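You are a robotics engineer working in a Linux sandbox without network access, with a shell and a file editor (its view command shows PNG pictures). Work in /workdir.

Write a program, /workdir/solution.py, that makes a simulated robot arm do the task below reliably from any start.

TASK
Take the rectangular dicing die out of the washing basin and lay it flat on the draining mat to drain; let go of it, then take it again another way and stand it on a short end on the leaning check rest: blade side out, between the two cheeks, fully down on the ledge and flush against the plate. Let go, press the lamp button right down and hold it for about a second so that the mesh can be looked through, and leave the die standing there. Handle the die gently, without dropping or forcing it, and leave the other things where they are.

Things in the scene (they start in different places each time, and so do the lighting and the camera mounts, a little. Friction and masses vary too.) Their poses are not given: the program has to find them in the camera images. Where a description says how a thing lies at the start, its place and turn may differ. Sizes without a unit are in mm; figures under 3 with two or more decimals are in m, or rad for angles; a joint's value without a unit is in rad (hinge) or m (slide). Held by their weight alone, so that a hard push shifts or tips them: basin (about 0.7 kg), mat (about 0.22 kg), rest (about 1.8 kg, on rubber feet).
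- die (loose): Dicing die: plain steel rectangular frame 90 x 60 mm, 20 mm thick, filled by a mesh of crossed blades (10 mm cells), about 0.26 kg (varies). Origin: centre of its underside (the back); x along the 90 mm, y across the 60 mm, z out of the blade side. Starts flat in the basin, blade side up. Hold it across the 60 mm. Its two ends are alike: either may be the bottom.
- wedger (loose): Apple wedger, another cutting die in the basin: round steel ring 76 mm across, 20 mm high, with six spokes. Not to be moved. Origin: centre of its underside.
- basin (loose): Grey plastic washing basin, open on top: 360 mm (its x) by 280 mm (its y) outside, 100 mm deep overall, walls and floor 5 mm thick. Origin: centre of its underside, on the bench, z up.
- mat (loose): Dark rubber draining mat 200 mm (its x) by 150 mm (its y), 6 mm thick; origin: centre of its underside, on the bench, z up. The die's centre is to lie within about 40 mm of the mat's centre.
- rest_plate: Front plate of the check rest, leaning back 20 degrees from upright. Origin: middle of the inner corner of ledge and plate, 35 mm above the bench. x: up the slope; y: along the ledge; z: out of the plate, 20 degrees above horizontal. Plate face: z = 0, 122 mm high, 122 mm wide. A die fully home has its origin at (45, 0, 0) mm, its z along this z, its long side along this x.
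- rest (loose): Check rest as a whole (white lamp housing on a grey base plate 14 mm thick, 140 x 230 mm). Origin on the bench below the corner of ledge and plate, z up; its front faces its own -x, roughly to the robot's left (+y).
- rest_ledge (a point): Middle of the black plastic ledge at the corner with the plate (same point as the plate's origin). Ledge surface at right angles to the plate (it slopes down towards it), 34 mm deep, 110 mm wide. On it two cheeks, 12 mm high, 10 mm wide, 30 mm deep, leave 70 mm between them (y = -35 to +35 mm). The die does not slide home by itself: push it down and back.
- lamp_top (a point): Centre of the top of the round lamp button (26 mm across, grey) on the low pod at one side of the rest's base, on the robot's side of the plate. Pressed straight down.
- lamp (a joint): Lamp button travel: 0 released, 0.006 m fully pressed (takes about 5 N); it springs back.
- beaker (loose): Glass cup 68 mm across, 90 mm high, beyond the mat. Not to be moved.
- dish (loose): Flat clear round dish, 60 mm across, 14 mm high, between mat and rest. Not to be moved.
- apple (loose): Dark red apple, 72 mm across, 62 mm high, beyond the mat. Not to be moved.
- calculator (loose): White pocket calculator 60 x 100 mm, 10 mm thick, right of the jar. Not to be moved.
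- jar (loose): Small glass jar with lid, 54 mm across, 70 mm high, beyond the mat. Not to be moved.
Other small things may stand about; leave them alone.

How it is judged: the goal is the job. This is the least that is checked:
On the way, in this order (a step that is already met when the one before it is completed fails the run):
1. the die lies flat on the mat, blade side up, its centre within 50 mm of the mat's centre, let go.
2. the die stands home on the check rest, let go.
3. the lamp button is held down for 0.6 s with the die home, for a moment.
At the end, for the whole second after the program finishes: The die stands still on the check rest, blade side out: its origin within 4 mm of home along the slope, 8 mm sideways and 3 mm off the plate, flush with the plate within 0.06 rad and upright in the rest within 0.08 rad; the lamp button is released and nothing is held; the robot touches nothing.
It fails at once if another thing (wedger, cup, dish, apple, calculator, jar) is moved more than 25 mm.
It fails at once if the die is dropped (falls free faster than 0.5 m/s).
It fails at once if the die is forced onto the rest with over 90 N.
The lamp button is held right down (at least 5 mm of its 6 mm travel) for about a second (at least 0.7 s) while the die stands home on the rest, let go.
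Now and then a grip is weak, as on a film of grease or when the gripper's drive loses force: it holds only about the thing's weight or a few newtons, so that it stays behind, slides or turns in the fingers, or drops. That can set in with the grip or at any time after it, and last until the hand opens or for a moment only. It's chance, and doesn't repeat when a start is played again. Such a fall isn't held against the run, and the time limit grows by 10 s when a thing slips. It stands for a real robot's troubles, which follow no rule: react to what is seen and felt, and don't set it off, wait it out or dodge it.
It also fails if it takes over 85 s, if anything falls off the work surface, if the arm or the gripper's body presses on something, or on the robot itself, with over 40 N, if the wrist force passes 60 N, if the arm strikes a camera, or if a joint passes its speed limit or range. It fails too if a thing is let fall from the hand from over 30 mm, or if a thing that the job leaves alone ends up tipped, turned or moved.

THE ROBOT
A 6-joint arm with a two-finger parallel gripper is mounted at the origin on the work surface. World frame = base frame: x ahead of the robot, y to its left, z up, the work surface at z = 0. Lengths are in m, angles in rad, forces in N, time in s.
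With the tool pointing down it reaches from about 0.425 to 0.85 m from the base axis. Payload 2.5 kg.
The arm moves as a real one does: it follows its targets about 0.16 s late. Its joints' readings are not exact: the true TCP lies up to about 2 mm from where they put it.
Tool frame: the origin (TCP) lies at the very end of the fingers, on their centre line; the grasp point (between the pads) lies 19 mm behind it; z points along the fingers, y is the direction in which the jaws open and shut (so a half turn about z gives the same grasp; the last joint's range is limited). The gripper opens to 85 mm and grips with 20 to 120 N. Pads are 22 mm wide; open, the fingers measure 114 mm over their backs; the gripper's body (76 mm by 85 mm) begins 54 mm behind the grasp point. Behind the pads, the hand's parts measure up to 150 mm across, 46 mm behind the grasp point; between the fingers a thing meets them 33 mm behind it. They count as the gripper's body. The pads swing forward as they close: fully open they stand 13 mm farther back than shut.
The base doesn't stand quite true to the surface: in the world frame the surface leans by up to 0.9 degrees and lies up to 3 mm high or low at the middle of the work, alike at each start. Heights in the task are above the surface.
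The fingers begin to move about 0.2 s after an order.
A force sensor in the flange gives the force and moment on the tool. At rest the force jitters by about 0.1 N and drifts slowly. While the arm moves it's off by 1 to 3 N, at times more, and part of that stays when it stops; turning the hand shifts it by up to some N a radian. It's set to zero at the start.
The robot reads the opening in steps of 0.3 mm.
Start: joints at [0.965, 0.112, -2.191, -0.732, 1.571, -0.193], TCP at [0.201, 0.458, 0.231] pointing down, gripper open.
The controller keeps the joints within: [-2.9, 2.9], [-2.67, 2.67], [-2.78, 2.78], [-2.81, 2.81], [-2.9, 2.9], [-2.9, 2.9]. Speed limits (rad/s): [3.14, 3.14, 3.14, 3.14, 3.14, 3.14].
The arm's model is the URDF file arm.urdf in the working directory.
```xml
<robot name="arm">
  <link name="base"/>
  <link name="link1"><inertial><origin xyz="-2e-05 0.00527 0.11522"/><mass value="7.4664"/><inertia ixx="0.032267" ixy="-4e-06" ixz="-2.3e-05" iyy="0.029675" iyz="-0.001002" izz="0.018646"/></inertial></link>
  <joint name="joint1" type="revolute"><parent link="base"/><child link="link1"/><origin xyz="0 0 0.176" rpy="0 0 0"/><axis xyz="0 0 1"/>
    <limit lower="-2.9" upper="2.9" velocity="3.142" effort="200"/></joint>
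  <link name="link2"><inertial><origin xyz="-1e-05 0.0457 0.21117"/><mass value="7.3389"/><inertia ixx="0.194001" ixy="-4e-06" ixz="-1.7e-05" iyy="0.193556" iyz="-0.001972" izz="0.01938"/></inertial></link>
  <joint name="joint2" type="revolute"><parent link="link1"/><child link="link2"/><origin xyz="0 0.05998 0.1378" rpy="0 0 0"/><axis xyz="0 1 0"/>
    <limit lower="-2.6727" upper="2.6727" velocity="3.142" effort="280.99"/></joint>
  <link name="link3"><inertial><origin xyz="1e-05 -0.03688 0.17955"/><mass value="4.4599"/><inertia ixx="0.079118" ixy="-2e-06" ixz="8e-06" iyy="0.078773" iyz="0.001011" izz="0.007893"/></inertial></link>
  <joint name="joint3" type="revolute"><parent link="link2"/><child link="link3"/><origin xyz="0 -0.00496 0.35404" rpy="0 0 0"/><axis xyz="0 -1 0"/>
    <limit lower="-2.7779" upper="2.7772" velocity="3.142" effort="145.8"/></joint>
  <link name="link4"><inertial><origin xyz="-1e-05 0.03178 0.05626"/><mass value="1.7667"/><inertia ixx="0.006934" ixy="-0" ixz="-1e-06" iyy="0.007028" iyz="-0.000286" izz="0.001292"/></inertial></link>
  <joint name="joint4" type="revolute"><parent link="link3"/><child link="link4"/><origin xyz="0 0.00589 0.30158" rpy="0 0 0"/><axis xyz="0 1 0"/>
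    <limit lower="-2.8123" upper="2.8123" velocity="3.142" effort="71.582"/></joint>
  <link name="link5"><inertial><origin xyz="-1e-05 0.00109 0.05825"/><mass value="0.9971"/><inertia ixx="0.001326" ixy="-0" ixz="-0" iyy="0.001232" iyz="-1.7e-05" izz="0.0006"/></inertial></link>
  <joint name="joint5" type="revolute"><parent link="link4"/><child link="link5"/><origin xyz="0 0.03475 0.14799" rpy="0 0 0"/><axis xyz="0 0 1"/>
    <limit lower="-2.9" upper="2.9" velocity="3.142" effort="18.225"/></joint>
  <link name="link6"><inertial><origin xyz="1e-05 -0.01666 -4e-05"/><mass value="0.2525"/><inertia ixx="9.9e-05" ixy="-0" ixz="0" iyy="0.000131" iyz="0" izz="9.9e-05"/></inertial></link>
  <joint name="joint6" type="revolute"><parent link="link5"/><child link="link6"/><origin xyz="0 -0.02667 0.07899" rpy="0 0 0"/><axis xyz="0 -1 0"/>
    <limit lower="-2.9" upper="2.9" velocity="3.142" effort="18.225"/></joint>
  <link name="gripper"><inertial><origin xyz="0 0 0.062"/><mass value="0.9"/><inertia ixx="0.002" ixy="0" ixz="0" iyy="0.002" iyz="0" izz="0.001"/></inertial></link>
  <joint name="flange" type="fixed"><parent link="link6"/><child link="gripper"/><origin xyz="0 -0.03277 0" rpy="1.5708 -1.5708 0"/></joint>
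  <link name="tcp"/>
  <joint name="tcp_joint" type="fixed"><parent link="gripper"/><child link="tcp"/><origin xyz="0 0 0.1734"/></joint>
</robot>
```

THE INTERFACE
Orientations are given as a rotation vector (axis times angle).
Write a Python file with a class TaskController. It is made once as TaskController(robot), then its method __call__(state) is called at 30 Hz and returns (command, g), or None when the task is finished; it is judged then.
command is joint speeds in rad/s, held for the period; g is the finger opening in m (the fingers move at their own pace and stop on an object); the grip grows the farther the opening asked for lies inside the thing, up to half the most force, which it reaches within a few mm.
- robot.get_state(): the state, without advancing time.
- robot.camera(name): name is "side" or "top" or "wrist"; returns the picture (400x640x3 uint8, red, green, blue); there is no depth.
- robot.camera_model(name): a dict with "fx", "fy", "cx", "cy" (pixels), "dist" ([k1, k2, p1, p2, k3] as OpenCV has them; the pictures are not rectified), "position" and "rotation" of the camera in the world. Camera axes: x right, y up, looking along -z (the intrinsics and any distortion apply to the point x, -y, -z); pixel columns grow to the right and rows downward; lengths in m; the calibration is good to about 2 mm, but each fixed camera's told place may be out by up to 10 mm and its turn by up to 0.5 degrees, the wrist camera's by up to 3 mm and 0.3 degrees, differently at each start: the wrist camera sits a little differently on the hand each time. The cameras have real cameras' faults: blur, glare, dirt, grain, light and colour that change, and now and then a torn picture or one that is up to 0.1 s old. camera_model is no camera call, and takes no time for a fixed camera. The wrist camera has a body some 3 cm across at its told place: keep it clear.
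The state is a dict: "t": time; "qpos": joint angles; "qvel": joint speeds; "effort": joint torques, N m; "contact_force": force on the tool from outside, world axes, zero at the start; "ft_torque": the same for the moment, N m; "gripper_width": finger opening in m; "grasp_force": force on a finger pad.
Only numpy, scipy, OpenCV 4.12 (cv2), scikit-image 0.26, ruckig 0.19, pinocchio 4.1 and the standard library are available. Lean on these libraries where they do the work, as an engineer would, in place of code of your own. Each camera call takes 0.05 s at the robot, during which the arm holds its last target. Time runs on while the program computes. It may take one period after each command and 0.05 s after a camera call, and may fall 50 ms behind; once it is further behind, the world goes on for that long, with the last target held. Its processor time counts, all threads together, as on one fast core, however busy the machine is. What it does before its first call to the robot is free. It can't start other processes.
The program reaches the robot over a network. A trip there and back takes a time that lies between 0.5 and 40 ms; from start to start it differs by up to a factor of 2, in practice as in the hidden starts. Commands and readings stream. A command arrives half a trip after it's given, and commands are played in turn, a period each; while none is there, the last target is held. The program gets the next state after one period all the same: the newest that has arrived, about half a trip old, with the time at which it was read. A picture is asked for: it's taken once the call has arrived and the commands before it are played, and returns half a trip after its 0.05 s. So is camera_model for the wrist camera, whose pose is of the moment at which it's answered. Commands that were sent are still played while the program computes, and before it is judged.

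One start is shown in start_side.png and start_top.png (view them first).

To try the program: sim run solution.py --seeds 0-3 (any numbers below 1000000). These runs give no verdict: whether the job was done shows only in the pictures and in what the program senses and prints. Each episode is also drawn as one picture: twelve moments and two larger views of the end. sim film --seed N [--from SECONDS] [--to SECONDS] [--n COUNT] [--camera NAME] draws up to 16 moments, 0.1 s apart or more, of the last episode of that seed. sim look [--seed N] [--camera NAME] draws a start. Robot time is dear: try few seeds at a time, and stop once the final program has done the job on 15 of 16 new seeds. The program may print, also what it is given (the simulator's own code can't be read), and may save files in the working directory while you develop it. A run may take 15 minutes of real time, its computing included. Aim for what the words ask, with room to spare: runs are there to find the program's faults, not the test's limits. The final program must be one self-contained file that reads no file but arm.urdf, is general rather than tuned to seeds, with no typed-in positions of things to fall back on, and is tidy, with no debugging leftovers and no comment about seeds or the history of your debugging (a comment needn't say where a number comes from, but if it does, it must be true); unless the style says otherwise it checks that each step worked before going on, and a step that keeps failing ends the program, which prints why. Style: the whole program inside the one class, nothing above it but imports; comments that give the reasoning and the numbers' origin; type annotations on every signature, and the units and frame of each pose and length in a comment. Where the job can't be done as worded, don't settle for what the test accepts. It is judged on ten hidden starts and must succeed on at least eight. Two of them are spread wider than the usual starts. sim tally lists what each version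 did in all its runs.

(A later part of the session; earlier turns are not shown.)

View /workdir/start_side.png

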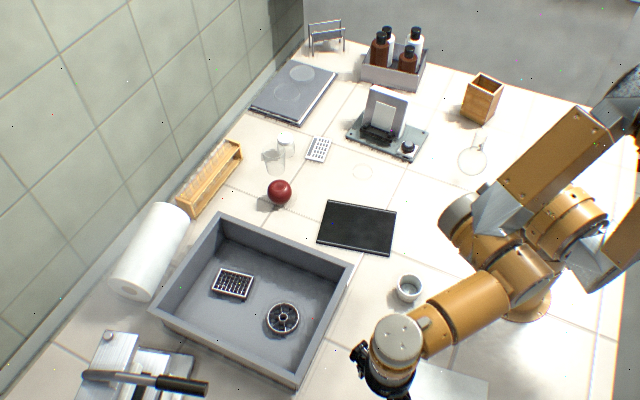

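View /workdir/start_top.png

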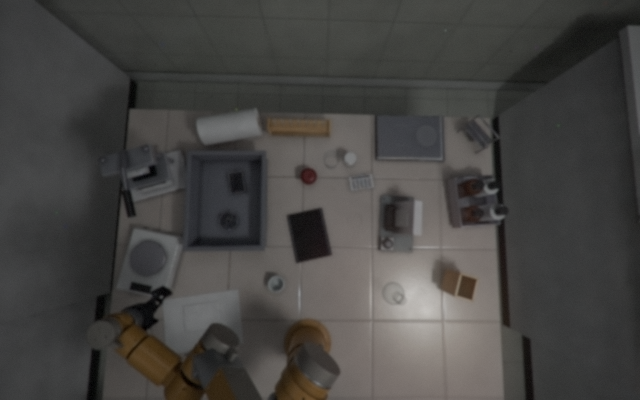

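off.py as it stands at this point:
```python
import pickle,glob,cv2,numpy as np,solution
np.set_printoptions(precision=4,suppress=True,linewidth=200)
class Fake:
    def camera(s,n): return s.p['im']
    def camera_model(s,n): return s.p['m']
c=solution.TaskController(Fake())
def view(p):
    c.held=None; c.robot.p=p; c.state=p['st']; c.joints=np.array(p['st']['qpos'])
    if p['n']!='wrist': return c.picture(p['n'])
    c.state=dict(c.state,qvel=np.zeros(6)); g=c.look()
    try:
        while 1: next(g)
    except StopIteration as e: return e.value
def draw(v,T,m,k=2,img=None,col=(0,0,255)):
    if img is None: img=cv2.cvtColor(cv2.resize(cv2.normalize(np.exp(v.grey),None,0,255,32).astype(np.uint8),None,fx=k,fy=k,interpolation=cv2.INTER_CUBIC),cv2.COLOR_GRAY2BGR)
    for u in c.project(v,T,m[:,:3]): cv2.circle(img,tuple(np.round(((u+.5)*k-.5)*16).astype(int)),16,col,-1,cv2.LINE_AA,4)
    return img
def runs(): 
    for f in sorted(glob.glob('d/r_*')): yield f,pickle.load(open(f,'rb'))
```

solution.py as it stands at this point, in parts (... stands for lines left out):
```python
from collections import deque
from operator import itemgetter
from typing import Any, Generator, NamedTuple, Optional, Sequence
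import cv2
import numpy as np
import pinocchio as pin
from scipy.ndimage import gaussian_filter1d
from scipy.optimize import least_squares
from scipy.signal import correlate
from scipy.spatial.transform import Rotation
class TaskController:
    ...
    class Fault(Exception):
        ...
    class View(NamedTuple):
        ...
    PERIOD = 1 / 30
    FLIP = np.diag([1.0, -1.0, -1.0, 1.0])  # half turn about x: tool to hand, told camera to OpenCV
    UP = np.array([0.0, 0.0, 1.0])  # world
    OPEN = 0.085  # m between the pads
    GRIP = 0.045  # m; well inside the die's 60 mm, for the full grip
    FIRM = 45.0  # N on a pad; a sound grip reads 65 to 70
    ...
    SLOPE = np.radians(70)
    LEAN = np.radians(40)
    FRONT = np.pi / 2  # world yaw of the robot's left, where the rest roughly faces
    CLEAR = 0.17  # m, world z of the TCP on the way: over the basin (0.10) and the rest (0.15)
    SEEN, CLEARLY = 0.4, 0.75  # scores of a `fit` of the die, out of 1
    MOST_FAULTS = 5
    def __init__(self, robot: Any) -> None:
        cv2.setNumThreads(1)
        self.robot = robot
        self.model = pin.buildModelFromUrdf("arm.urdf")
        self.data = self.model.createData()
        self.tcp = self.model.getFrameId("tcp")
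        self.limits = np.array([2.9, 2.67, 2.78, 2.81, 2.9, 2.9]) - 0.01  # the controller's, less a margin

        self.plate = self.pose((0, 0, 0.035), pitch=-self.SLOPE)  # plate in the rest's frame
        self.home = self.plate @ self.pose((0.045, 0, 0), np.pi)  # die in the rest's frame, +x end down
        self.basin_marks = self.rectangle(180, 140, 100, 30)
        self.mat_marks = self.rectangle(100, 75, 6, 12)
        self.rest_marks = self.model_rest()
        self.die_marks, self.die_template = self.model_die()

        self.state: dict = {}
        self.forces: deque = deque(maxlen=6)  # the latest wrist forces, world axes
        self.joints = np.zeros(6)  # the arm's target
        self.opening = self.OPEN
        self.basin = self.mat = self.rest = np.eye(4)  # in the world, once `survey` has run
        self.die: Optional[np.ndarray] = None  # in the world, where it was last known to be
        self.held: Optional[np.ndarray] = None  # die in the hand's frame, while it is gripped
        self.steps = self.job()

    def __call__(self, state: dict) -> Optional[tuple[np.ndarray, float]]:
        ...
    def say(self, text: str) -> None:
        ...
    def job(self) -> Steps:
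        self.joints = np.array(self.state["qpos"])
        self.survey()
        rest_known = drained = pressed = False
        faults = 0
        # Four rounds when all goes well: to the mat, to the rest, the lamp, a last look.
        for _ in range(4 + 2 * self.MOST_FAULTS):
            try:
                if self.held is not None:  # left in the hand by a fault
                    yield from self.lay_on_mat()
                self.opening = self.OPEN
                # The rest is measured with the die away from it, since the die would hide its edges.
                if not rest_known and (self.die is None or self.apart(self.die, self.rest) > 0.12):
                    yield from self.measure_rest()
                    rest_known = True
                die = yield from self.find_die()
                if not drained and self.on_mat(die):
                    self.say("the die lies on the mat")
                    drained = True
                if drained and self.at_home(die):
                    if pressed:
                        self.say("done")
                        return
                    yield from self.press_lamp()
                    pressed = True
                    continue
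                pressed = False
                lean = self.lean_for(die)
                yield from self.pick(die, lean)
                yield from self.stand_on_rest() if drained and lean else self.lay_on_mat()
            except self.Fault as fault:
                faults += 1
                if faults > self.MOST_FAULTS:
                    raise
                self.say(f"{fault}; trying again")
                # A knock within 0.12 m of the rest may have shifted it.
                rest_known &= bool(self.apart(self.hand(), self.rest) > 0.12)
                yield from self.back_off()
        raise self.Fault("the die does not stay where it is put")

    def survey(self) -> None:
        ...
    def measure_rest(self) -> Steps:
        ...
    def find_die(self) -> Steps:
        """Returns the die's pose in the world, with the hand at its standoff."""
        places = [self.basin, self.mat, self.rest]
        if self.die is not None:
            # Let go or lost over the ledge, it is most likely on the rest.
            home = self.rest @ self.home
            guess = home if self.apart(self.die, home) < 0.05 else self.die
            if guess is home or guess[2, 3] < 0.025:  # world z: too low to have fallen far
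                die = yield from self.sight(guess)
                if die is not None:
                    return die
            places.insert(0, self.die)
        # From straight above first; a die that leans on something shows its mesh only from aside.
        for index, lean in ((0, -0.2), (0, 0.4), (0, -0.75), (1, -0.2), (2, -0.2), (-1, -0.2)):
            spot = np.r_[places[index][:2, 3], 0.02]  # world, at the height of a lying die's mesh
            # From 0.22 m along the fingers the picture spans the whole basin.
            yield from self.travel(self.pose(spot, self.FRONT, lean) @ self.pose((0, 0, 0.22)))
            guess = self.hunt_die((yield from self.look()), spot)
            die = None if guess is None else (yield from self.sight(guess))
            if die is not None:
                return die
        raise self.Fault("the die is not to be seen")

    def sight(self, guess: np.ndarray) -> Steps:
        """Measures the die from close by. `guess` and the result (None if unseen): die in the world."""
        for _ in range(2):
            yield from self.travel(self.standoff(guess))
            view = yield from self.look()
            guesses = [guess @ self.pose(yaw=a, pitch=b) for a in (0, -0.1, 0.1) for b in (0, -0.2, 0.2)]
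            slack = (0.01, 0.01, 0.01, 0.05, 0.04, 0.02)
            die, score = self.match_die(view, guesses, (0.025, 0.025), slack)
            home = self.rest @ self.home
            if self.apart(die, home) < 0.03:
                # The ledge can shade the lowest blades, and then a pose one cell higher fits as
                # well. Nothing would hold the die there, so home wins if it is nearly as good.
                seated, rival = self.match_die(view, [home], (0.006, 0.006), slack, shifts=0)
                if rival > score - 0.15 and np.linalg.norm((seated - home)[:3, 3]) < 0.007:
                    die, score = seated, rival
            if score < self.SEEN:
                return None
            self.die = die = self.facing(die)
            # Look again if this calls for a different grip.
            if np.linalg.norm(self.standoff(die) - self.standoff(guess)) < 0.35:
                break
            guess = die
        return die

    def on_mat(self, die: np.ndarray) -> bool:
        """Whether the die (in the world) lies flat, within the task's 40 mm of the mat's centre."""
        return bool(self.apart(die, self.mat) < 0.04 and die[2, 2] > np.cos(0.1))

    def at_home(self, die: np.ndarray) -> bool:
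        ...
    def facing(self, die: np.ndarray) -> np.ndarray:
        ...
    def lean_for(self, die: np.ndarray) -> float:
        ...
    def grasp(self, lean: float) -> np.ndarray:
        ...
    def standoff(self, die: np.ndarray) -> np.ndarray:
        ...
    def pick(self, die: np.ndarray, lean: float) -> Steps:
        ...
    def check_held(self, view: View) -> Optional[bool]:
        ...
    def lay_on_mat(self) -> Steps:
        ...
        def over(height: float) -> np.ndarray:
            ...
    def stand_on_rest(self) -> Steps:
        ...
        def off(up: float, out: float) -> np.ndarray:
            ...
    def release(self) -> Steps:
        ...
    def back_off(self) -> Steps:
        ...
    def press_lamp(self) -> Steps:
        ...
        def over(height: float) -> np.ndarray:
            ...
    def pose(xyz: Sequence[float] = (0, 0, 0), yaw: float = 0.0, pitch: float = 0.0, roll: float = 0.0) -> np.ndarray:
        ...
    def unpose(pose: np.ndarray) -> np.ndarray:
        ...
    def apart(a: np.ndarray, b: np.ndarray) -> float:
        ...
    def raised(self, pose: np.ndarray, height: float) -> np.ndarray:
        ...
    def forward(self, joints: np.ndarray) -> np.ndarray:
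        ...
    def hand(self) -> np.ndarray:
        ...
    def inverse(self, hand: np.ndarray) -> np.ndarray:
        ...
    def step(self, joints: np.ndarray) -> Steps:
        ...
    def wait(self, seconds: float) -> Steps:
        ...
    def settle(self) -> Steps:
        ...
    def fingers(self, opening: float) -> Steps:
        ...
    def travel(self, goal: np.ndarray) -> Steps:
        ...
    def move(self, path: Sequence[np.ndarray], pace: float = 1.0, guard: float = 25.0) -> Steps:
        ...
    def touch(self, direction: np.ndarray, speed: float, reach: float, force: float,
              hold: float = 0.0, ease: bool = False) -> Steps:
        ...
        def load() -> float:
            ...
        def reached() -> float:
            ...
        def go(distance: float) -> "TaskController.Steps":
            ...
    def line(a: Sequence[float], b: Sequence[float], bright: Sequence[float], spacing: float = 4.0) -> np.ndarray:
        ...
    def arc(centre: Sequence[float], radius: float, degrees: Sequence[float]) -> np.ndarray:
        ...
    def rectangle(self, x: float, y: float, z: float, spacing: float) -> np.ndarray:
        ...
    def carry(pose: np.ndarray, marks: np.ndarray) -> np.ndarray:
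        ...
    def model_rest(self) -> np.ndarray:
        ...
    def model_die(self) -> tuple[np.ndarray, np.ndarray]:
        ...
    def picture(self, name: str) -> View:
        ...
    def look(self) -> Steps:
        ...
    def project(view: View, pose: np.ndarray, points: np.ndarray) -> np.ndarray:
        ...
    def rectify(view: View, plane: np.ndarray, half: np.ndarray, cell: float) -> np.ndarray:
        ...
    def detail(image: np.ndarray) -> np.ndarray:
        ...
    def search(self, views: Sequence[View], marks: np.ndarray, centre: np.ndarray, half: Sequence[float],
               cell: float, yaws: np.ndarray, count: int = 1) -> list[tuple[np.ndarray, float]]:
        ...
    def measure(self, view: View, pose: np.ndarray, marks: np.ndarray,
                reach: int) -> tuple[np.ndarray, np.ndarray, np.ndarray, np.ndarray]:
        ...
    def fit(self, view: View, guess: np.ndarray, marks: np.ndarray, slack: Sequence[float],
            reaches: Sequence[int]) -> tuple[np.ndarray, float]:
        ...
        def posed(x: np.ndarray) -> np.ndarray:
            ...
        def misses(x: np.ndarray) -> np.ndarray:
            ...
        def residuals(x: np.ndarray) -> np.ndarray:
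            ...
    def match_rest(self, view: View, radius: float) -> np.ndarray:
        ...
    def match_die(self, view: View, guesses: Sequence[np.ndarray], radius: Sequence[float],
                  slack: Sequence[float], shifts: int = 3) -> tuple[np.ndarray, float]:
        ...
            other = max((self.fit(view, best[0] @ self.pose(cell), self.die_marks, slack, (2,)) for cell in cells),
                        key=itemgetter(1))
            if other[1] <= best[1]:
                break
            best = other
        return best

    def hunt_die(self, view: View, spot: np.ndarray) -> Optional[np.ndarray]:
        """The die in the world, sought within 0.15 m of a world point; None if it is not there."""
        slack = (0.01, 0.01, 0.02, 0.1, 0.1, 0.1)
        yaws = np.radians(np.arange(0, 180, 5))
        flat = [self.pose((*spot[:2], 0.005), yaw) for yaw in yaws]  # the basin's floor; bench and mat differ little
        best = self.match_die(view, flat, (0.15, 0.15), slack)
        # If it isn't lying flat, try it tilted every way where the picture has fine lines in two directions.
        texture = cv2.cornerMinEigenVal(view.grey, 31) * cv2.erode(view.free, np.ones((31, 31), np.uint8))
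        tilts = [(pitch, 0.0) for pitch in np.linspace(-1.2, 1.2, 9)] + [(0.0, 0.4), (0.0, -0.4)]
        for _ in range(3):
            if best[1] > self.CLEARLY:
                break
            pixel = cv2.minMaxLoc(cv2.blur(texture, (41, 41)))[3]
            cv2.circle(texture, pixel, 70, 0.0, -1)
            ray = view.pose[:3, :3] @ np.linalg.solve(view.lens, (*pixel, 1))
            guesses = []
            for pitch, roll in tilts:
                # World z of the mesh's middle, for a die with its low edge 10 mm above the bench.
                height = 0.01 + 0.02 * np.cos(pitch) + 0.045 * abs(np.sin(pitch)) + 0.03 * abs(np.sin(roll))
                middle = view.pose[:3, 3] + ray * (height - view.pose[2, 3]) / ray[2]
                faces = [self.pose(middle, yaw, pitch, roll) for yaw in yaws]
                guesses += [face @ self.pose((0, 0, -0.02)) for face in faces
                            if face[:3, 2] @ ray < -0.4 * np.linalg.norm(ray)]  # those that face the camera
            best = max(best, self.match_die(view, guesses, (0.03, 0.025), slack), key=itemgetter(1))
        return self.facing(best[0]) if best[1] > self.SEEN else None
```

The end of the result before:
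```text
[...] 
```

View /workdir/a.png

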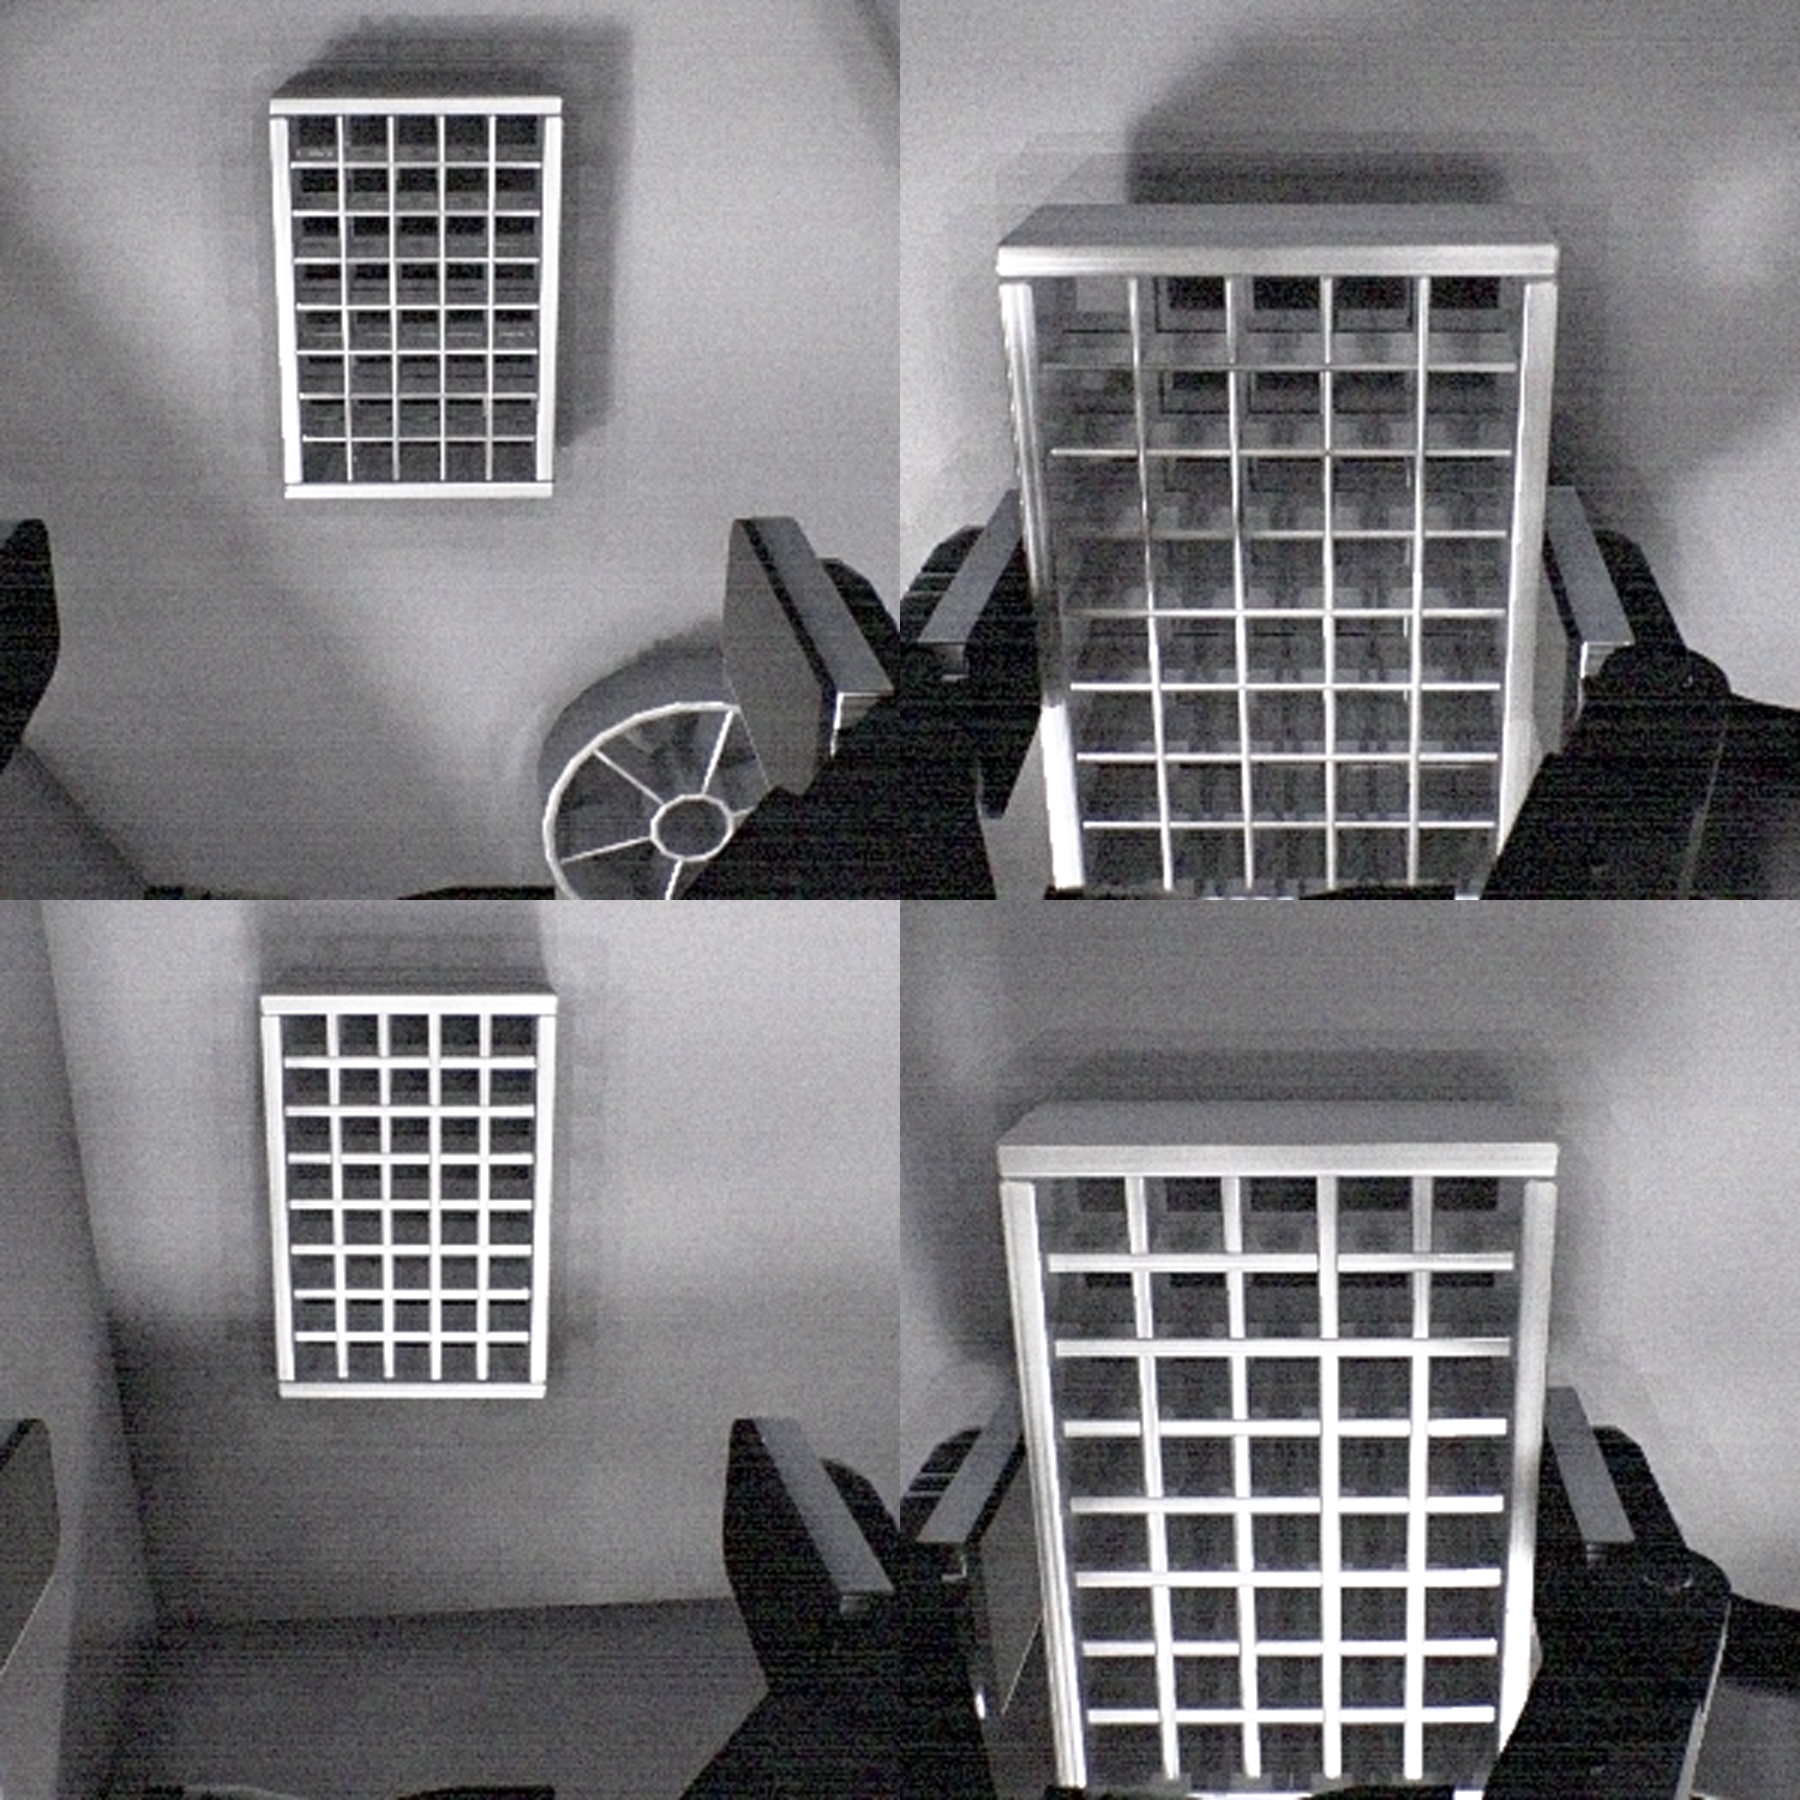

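```bash
cd /workdir && cat > wid.py <<'E'
from off import *
import re
def width(v,die):
    face=np.exp(c.rectify(v,die@c.pose((0,0,0.02)),np.array([164,80]),0.00025)).mean(axis=0)
    prof=face[:328].reshape(8,41).mean(axis=0)
    prof=np.roll(face[21:308].reshape(7,41).mean(axis=0),0)
    lo=np.median(prof)
    return np.clip((prof-lo)/(prof.max()-lo),0,1).sum()*0.25, (prof>(lo+prof.max())/2).sum()*.25
def width2(v,die):
    face=np.exp(c.rectify(v,die@c.pose((0,0,0.02)),np.array([160,83]),0.00025)).mean(axis=1)
    idx=np.round(83+np.array([-15.6,-5.2,5.2,15.6])*4).astype(int)
    prof=np.mean([face[i-20:i+21] for i in idx],axis=0)
    lo=np.median(prof)
    return np.clip((prof-lo)/(prof.max()-lo),0,1).sum()*0.25, (prof>(lo+prof.max())/2).sum()*.25
for f,(log,pics,msgs) in runs():
    out=[]
    for p in pics:
        if p['n']!='wrist' or 'sight' not in p.get('where',[]): continue
        m=[m for t,m in msgs if t>p['st']['t'] and m.startswith('   die')]
        if not m: continue
        x=[float(a) for a in re.findall(r'-?\d+\.\d*',m[0])]
        if x[6]<.4 or abs(x[4])>.4: continue
        die=c.pose(x[:3],*x[3:6]); v=view(p)
        out.append(f"{p['st']['t']:.0f}s:{width(v,die)[0]:.2f}/{width2(v,die)[0]:.2f}")
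    print(f[-10:],*out)
E
python3 wid.py
```

```text
951.46.pkl
080.50.pkl
080.66.pkl
083.55.pkl
103.89.pkl
856.96.pkl 8s:1.47/1.37 20s:1.07/1.24
858.31.pkl 9s:1.35/1.33 20s:1.08/1.37
861.07.pkl 9s:1.26/1.21 20s:1.12/1.27
863.40.pkl 9s:1.26/1.33 20s:1.14/1.34
099.84.pkl 12s:1.04/1.48 22s:1.25/1.28 33s:1.11/1.44
249.18.pkl 9s:1.20/1.24 20s:1.04/1.11 32s:1.42/1.30 42s:1.06/1.15
416.09.pkl 9s:1.21/1.20 20s:1.05/1.16 39s:1.02/1.26 48s:1.06/1.22 58s:1.05/1.23
676.95.pkl 8s:1.47/1.37 20s:1.05/1.24 25s:1.07/1.33
685.68.pkl 9s:1.22/1.20 20s:1.07/1.21
080.76.pkl 9s:1.02/1.20 20s:1.09/1.22 39s:1.06/1.29
101.28.pkl 9s:1.43/1.33 18s:1.27/1.20 29s:1.26/1.53
104.47.pkl 8s:1.62/1.55 20s:1.10/1.51 33s:1.43/1.24 44s:1.08/1.51
533.86.pkl 9s:1.31/1.33 20s:1.23/1.60
539.73.pkl 9s:1.34/1.37 20s:1.05/1.46
542.82.pkl 9s:1.20/1.23 21s:1.13/1.35
546.39.pkl 9s:1.41/1.30 21s:1.13/1.32
676.83.pkl 9s:1.63/1.47 20s:1.13/1.51
686.72.pkl 9s:1.49/1.60 20s:1.40/1.46
873.19.pkl 9s:1.27/1.38 14s:1.14/1.21 25s:1.21/1.25
256.61.pkl 9s:1.28/1.32 26s:1.23/1.38 37s:1.14/1.56
364.39.pkl 9s:1.38/1.20 27s:2.15/2.12 31s:2.19/2.07 42s:2.05/2.11 60s:2.10/2.19 79s:2.15/2.16
413.83.pkl 9s:1.38/1.20 27s:2.15/2.12 31s:2.19/2.07 42s:2.05/2.11 60s:2.10/2.19 79s:2.15/2.16 84s:2.17/2.15
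```

```bash
cd /workdir && cp solution.py v16.py && python3 - <<'E'
s=open('solution.py').read()
def rep(a,b):
    global s
    assert s.count(a)==1,(a,s.count(a)); s=s.replace(a,b)
rep('''while it is gripped
        self.steps''','''while it is gripped
        self.faults = 0
        self.steps''')
rep('''        faults = 0
        # Four''','''        # Four''')
rep('''                faults += 1
                if faults > self.MOST_FAULTS:''','''                self.faults += 1
                if self.faults > self.MOST_FAULTS:''')
rep('''        places = [self.basin, self.mat, self.rest]
        if self.die''','''        if self.die''')
rep('''            places.insert(0, self.die)
        # From straight above first; a die that leans on something shows its mesh only from aside.
        for index, lean in ((0, -0.2), (0, 0.4), (0, -0.75), (1, -0.2), (2, -0.2), (-1, -0.2)):
            spot = np.r_[places[index][:2, 3], 0.02]''','''        last = self.basin if self.die is None else self.die
        # From straight above first; a die that leans on something shows its mesh only from aside.
        looks = [(last, -0.2), (last, 0.4), (last, -0.75), (self.mat, -0.2), (self.rest, -0.2)]
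        # A loss is felt late, so unless that was at the rest, the die may well be back in the basin.
        looks.insert(1 if self.apart(last, self.rest) > 0.15 else len(looks), (self.basin, -0.2))
        for place, lean in looks:
            spot = np.r_[place[:2, 3], 0.02]''')
rep('''            guess = die
        return die
''','''            guess = die
        # It starts blade side up, but a fall can land it on its blades. In wrist pictures they
        # measure up to 1.6 mm on that side, blur included, and over 2 mm on the back.
        if self.faults and die[2, 2] > 0.9 and self.blade_width(view, die) > 0.00185:
            raise self.Fault("the die lies blade side down, and this program cannot turn it over")
        return die
''')
rep('''    def hunt_die(''','''    def blade_width(self, view: View, die: np.ndarray) -> float:
        """How wide the cross blades look on the upper face of the die (in the world)."""
        cell = 0.00025  # m a pixel, which makes the blades 41 px apart
        face = np.exp(self.rectify(view, die @ self.pose((0, 0, 0.02)), np.array([143, 80]), cell))
        profile = face.mean(axis=0).reshape(7, 41).mean(axis=0)  # across a blade: the mean of all seven
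        profile = np.clip(profile - np.median(profile), 0, None)
        return float(cell * profile.sum() / profile.max())

    def hunt_die(''')
open('solution.py','w').write(s)
w=open('wid.py').read().replace('{width(v,die)[0]:.2f}/{width2(v,die)[0]:.2f}','{1000*c.blade_width(v,die):.2f}')
open('wid2.py','w').write(w)
E
python3 wid2.py | tail -22; awk 'length>120' solution.py; tail -12 dropE.py; sed -n 150,205p solution.py
```

```text
856.96.pkl 8s:1.47 20s:1.07
858.31.pkl 9s:1.35 20s:1.08
861.07.pkl 9s:1.26 20s:1.12
863.40.pkl 9s:1.26 20s:1.14
099.84.pkl 12s:1.04 22s:1.25 33s:1.11
249.18.pkl 9s:1.20 20s:1.04 32s:1.42 42s:1.06
416.09.pkl 9s:1.21 20s:1.05 39s:1.02 48s:1.06 58s:1.05
676.95.pkl 8s:1.47 20s:1.05 25s:1.07
685.68.pkl 9s:1.22 20s:1.07
080.76.pkl 9s:1.02 20s:1.09 39s:1.06
101.28.pkl 9s:1.43 18s:1.27 29s:1.26
104.47.pkl 8s:1.62 20s:1.10 33s:1.43 44s:1.08
533.86.pkl 9s:1.31 20s:1.23
539.73.pkl 9s:1.34 20s:1.05
542.82.pkl 9s:1.20 21s:1.13
546.39.pkl 9s:1.41 21s:1.13
676.83.pkl 9s:1.63 20s:1.13
686.72.pkl 9s:1.49 20s:1.40
873.19.pkl 9s:1.27 14s:1.14 25s:1.21
256.61.pkl 9s:1.28 26s:1.23 37s:1.14
364.39.pkl 9s:1.38 27s:2.15 31s:2.19 42s:2.05 60s:2.10 79s:2.15
413.83.pkl 9s:1.38 27s:2.15 31s:2.19 42s:2.05 60s:2.10 79s:2.15 84s:2.17

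Base=TaskController
class TaskController(Base):
    n=None; grips=0; was=False
    def __call__(s,st):
        out=super().__call__(st)
        h=s.held is not None; s.grips+=h and not s.was; s.was=h
        if out is None: return out
        p=s.hand()[:3,3]; home=(s.rest@s.home)[:3,3]; grips=s.grips; mat=s.mat[:3,3]; basin=s.basin[:3,3]
        if s.n is None and h and (grips==1 and p[2]>0.11 and p[1]<basin[1]+0.01): s.n=20; s.say('   TEST: loosening')
        if s.n: s.n-=1; return out[0],0.0615
        return out

        The errors of the camera's mount and of the joints' readings are then alike for die and
        rest, and cancel. Two looks running must agree.
        """
        # Each look: m above the standoff, and m of search radius.
        for higher, radius in ((0.04, 0.05), (0.0, 0.012), (0.01, 0.02), (0.0, 0.012)):
            yield from self.travel(self.pose(higher * self.UP) @ self.standoff(self.rest @ self.home))
            before, self.rest = self.rest, self.match_rest((yield from self.look()), radius)
            change = self.unpose(np.linalg.solve(before, self.rest))
            if not higher and np.linalg.norm(change[:3]) < 0.003 and abs(change[3]) < 0.015:
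                return
        raise self.Fault("the looks at the rest disagree")

    def find_die(self) -> Steps:
        """Returns the die's pose in the world, with the hand at its standoff."""
        if self.die is not None:
            # Let go or lost over the ledge, it is most likely on the rest.
            home = self.rest @ self.home
            guess = home if self.apart(self.die, home) < 0.05 else self.die
            if guess is home or guess[2, 3] < 0.025:  # world z: too low to have fallen far
                die = yield from self.sight(guess)
                if die is not None:
                    return die
        last = self.basin if self.die is None else self.die
        # From straight above first; a die that leans on something shows its mesh only from aside.
        looks = [(last, -0.2), (last, 0.4), (last, -0.75), (self.mat, -0.2), (self.rest, -0.2)]
        # A loss is felt late, so unless that was at the rest, the die may well be back in the basin.
        looks.insert(1 if self.apart(last, self.rest) > 0.15 else len(looks), (self.basin, -0.2))
        for place, lean in looks:
            spot = np.r_[place[:2, 3], 0.02]  # world, at the height of a lying die's mesh
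            # From 0.22 m along the fingers the picture spans the whole basin.
            yield from self.travel(self.pose(spot, self.FRONT, lean) @ self.pose((0, 0, 0.22)))
            guess = self.hunt_die((yield from self.look()), spot)
            die = None if guess is None else (yield from self.sight(guess))
            if die is not None:
                return die
        raise self.Fault("the die is not to be seen")

    def sight(self, guess: np.ndarray) -> Steps:
        """Measures the die from close by. `guess` and the result (None if unseen): die in the world."""
        for _ in range(2):
            yield from self.travel(self.standoff(guess))
            view = yield from self.look()
            guesses = [guess @ self.pose(yaw=a, pitch=b) for a in (0, -0.1, 0.1) for b in (0, -0.2, 0.2)]
            slack = (0.01, 0.01, 0.01, 0.05, 0.04, 0.02)
            die, score = self.match_die(view, guesses, (0.025, 0.025), slack)
            home = self.rest @ self.home
            if self.apart(die, home) < 0.03:
                # The ledge can shade the lowest blades, and then a pose one cell higher fits as
                # well. Nothing would hold the die there, so home wins if it is nearly as good.
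                seated, rival = self.match_die(view, [home], (0.006, 0.006), slack, shifts=0)
                if rival > score - 0.15 and np.linalg.norm((seated - home)[:3, 3]) < 0.007:
                    die, score = seated, rival
            if score < self.SEEN:
                return None
            self.die = die = self.facing(die)
```

```bash
cd /workdir && sim run dropE.py --seeds 30 2>&1 | grep -v "   die\|   rest" | tail -30
```

```bash
cd /workdir && sim run solution.py --seeds 200-203 2>&1 | tail -60
```

```text
seed 30: ran (33.05 s, 2.45 s of it while the program computed)
  peaks (forces smoothed over 0.04 s; joint_speed as a share of its limit): {'wrist_N': 5.02, 'joint_speed': 0.44}
  printed:
    [13.3 s]    TEST: loosening
    [14.3 s] the die slipped out of the fingers; trying again
    [21.4 s] the die lies blade side down, and this program cannot turn it over; trying again
    [24.0 s] the die lies blade side down, and this program cannot turn it over; trying again
    [26.5 s] the die lies blade side down, and this program cannot turn it over; trying again
    [29.0 s] the die lies blade side down, and this program cannot turn it over; trying again
    [31.6 s] giving up: the die lies blade side down, and this program cannot turn it over
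    d/r_1799221842.84.pkl
seed 30 drawn, picture: /workdir/pics/film_46_30.png
1 run
```

```text
seed 200: ran (46.33 s, 1.22 s of it while the program computed)
  peaks (forces smoothed over 0.04 s; joint_speed as a share of its limit): {'wrist_N': 21.14, 'joint_speed': 0.7}
  printed:
    [21.9 s] the die lies on the mat
    [36.5 s] die from home: -1.2 mm up, -0.4 aside, -1.7 out, turned 0.003, tilted -0.002
    [42.0 s] lamp held down, 6.1 mm of travel felt
    [45.0 s] die from home: -1.1 mm up, -0.3 aside, -1.5 out, turned 0.002, tilted 0.003
    [45.0 s] done
seed 201: ran (45.9 s, 1.26 s of it while the program computed)
  peaks (forces smoothed over 0.04 s; joint_speed as a share of its limit): {'wrist_N': 18.65, 'joint_speed': 0.7}
  printed:
    [21.8 s] the die lies on the mat
    [36.1 s] die from home: -0.7 mm up, -0.6 aside, -2.3 out, turned -0.001, tilted -0.007
    [41.5 s] lamp held down, 6.2 mm of travel felt
    [44.5 s] die from home: -1.3 mm up, -0.5 aside, -2.4 out, turned 0.000, tilted -0.011
    [44.5 s] done
seed 202: ran (44.51 s, 1.18 s of it while the program computed)
  peaks (forces smoothed over 0.04 s; joint_speed as a share of its limit): {'wrist_N': 21.17, 'joint_speed': 0.69}
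  printed:
    [20.6 s] the die lies on the mat
    [34.6 s] die from home: -0.9 mm up, -0.7 aside, -1.8 out, turned 0.003, tilted 0.002
    [40.2 s] lamp held down, 5.0 mm of travel felt
    [43.1 s] die from home: -0.8 mm up, -0.6 aside, -1.4 out, turned 0.004, tilted 0.005
    [43.1 s] done
seed 203: ran (64.08 s, 1.67 s of it while the program computed)
  peaks (forces smoothed over 0.04 s; joint_speed as a share of its limit): {'wrist_N': 20.13, 'joint_speed': 0.7}
  printed:
    [21.5 s] the die lies on the mat
    [27.1 s] the die has shifted in the fingers; trying again
    [54.3 s] die from home: -2.3 mm up, -0.4 aside, -3.2 out, turned 0.004, tilted 0.004
    [59.7 s] lamp held down, 6.1 mm of travel felt
    [62.7 s] die from home: -2.2 mm up, -0.3 aside, -2.7 out, turned 0.005, tilted 0.005
    [62.7 s] done
seed 200 drawn, picture: /workdir/pics/film_50_200.png
seed 201 drawn, picture: /workdir/pics/film_50_201.png
seed 202 drawn, picture: /workdir/pics/film_50_202.png
seed 203 drawn, picture: /workdir/pics/film_50_203.png
4 run
```

```bash
cd /workdir && sim film --seed 203 --from 22 --to 30 --n 12 --camera wrist; sim film --seed 202 --from 36.5 --to 41 --n 12 --camera wrist; sim tally | tail -3
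```

```text
picture: /workdir/pics/part_0_203.png
picture: /workdir/pics/part_1_202.png
version 15, dropE.py: 3 runs, on seeds 30-31; peak wrist force 22 N, highest fall 102 mm, largest shift of a thing to be left alone 4 mm
version 16, solution.py: 4 runs, on seeds 100-103; peak wrist force 20 N, highest fall 0 mm, largest shift of a thing to be left alone 0 mm
version 17, solution.py as it stands: 4 runs, on seeds 200-203; peak wrist force 21 N, highest fall 0 mm, largest shift of a thing to be left alone 1 mm
```

View /workdir/pics/part_0_203.png

View /workdir/pics/part_1_202.png

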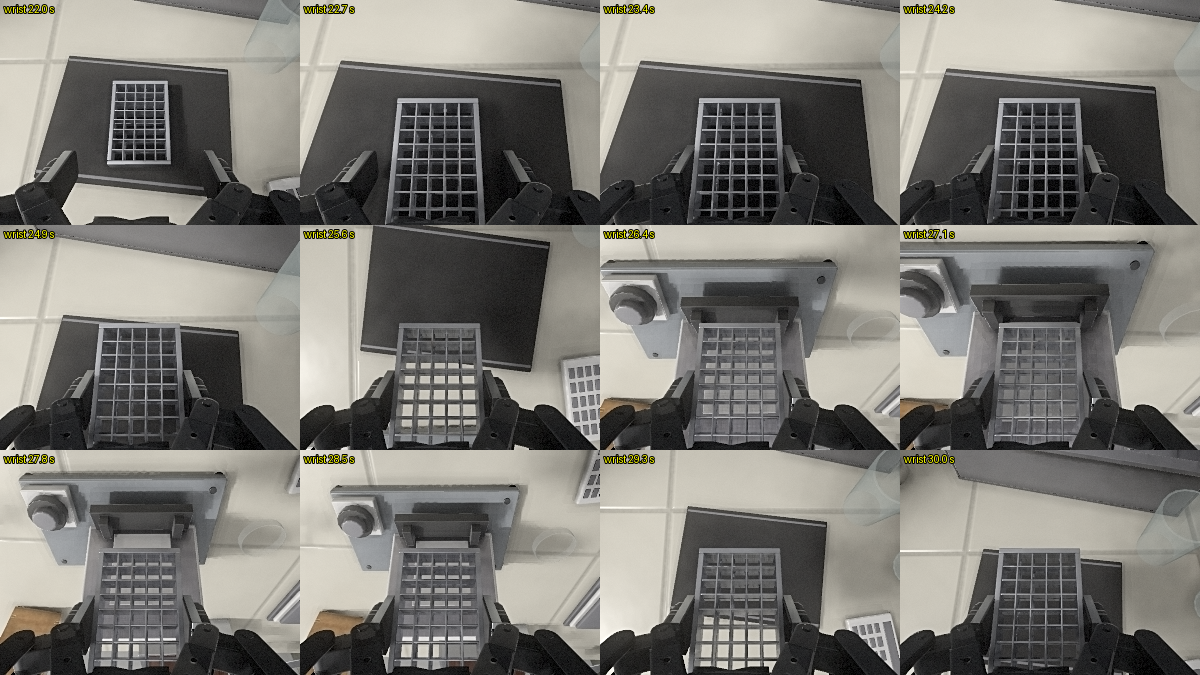

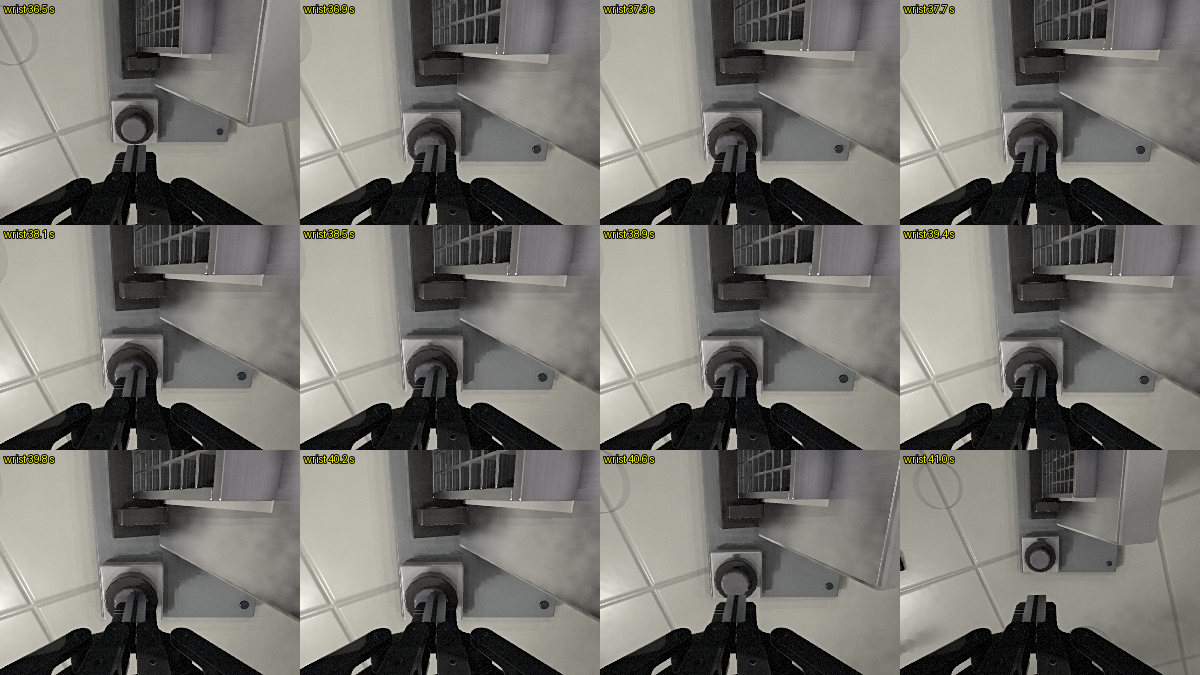

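```bash
cd /workdir && sim run dev.py --seeds 202-203 2>&1 | grep -v "   rest" | tail -60
```

```text
    [12.1 s] the die slipped on being lifted; trying again
    [14.3 s]    die [ 0.6212  0.2584  0.0003  0.4844  0.0103 -0.0227] 1.00 n=9
    [17.3 s]    die [ 0.6206  0.2588  0.0121  0.4838  0.0063 -0.0171] 0.84 n=26
    [19.9 s]    die [ 0.5255 -0.0597  0.1267  1.5672  0.0015  0.0001] 0.87 n=26
    [22.8 s]    touch 0.0002318158543147819 [ 0.0004 -0.0002  0.0085  1.7575  0.0004 -0.0017]
    [25.6 s]    die [ 0.5172 -0.0599  0.0011  1.5695  0.0097 -0.0039] 1.00 n=9
    [25.6 s] the die lies on the mat
    [28.4 s]    die [ 0.5165 -0.0593  0.0133  1.5717  0.0323 -0.0005] 0.87 n=26
    [31.4 s]    die [ 0.4535 -0.3871  0.1042  1.2255  1.2348 -0.0417] 0.47 n=26
    [34.4 s]    touch 3.0745304240510814e-06 [-0.0038 -0.0002  0.006  -0.0007  0.015   0.0002]
    [36.7 s]    touch 0.00010997507185955217 [-0.0047 -0.0002  0.0014 -0.0003  0.0141 -0.0008]
    [39.4 s]    die [ 0.452  -0.3911  0.0767  1.2537  1.2275  0.0014] 1.00 n=9
    [39.4 s]    die [ 0.452  -0.3911  0.0767  1.2537  1.2275  0.0014] 1.00 n=1
    [39.4 s] die from home: 0.5 mm up, -0.3 aside, -1.2 out, turned -0.002, tilted -0.003
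    [44.8 s]    touch 0.004502233711501408 
    [44.8 s] lamp held down, 4.5 mm of travel felt
    [47.8 s]    die [ 0.4521 -0.3908  0.0769  1.2569  1.233   0.0025] 0.99 n=9
    [47.8 s]    die [ 0.4521 -0.3908  0.0769  1.2569  1.233   0.0025] 0.99 n=1
    [47.8 s] die from home: 0.5 mm up, -0.3 aside, -0.8 out, turned -0.001, tilted 0.002
    [47.8 s] done
    d/r_1799222269.95.pkl
seed 203: ran (73.68 s, 1.53 s of it while the program computed)
  peaks (forces smoothed over 0.04 s; joint_speed as a share of its limit): {'wrist_N': 19.51, 'joint_speed': 0.7}
  printed:
    [ 6.7 s]    die [ 0.4753  0.2512 -0.0021  2.8446 -0.01    0.0188] 1.00 n=36
    [ 9.2 s]    die [ 0.4731  0.2513 -0.0006 -0.2968 -0.0051 -0.0168] 1.00 n=9
    [12.2 s]    die [ 0.472   0.2497  0.0097 -0.2931 -0.0016 -0.0222] 0.56 n=26
    [15.7 s]    die [ 0.4896 -0.0847  0.1261  1.5718  0.0046  0.0013] 0.65 n=26
    [18.7 s]    touch 0.00016537190937662705 [ 0.0003 -0.0002  0.0081  1.6747  0.0012 -0.0016]
    [21.5 s]    die [ 0.4929 -0.1056  0.0008  1.5688  0.0065 -0.003 ] 1.00 n=9
    [21.5 s] the die lies on the mat
    [24.3 s]    die [ 0.4944 -0.1057  0.0019  1.5683  0.0214 -0.0038] 0.87 n=26
    [24.9 s] the die slipped on being lifted; trying again
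    [27.0 s]    die [ 0.494  -0.1056  0.001   1.5677  0.0118 -0.0008] 1.00 n=9
    [29.9 s]    die [ 0.4949 -0.1059  0.0019  1.5677  0.0191 -0.0015] 0.84 n=26
    [29.9 s] the die slipped on being lifted; trying again
    [32.0 s]    die [ 0.4946 -0.1057  0.0009  1.5667  0.0107 -0.0027] 1.00 n=9
    [34.9 s]    die [ 0.4955 -0.1049  0.0131  1.5666  0.0156 -0.0041] 0.87 n=26
    [37.8 s]    die [ 0.4646 -0.3162  0.0922  1.6242  1.167  -0.0079] 0.82 n=26
    [37.8 s] the die has shifted in the fingers; trying again
    [40.7 s]    die [ 0.4924 -0.1196  0.121   1.5726  0.0548  0.0062] 0.78 n=26
    [43.7 s]    touch 0.0001821764777720225 [ 0.0003  0.0002  0.0082  1.6752 -0.0011 -0.0014]
    [49.9 s]    die [ 0.4941 -0.107   0.0007  1.5722  0.0088 -0.0027] 1.00 n=9
    [52.8 s]    die [ 0.4945 -0.1063  0.0132  1.5729  0.0183 -0.0053] 0.85 n=26
    [55.6 s]    die [ 0.465  -0.3203  0.1029  1.624   1.218  -0.0063] 0.78 n=26
    [58.7 s]    touch -1.8920336247408784e-06 [-0.003  -0.0001  0.006  -0.0002  0.015   0.0002]
    [61.3 s]    touch 0.00013178929529863471 [-0.004   0.      0.0004  0.0003  0.0146 -0.0007]
    [64.0 s]    die [ 0.4644 -0.3236  0.0744  1.643   1.2284  0.0223] 1.00 n=9
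    [64.0 s]    die [ 0.4644 -0.3236  0.0744  1.643   1.2284  0.0223] 1.00 n=1
    [64.0 s] die from home: -0.8 mm up, 0.1 aside, -1.6 out, turned 0.002, tilted 0.011
    [69.3 s]    touch 0.004632499735052281 
    [69.3 s] lamp held down, 4.6 mm of travel felt
    [72.3 s]    die [ 0.4644 -0.3234  0.0738  1.6429  1.2266  0.0203] 0.99 n=9
    [72.3 s]    die [ 0.4644 -0.3234  0.0738  1.6429  1.2266  0.0203] 0.99 n=1
    [72.3 s] die from home: -1.4 mm up, 0.2 aside, -1.7 out, turned 0.002, tilted 0.009
    [72.3 s] done
    d/r_1799222347.94.pkl
seed 202 drawn, picture: /workdir/pics/film_52_202.png
seed 203 drawn, picture: /workdir/pics/film_52_203.png
2 run
```

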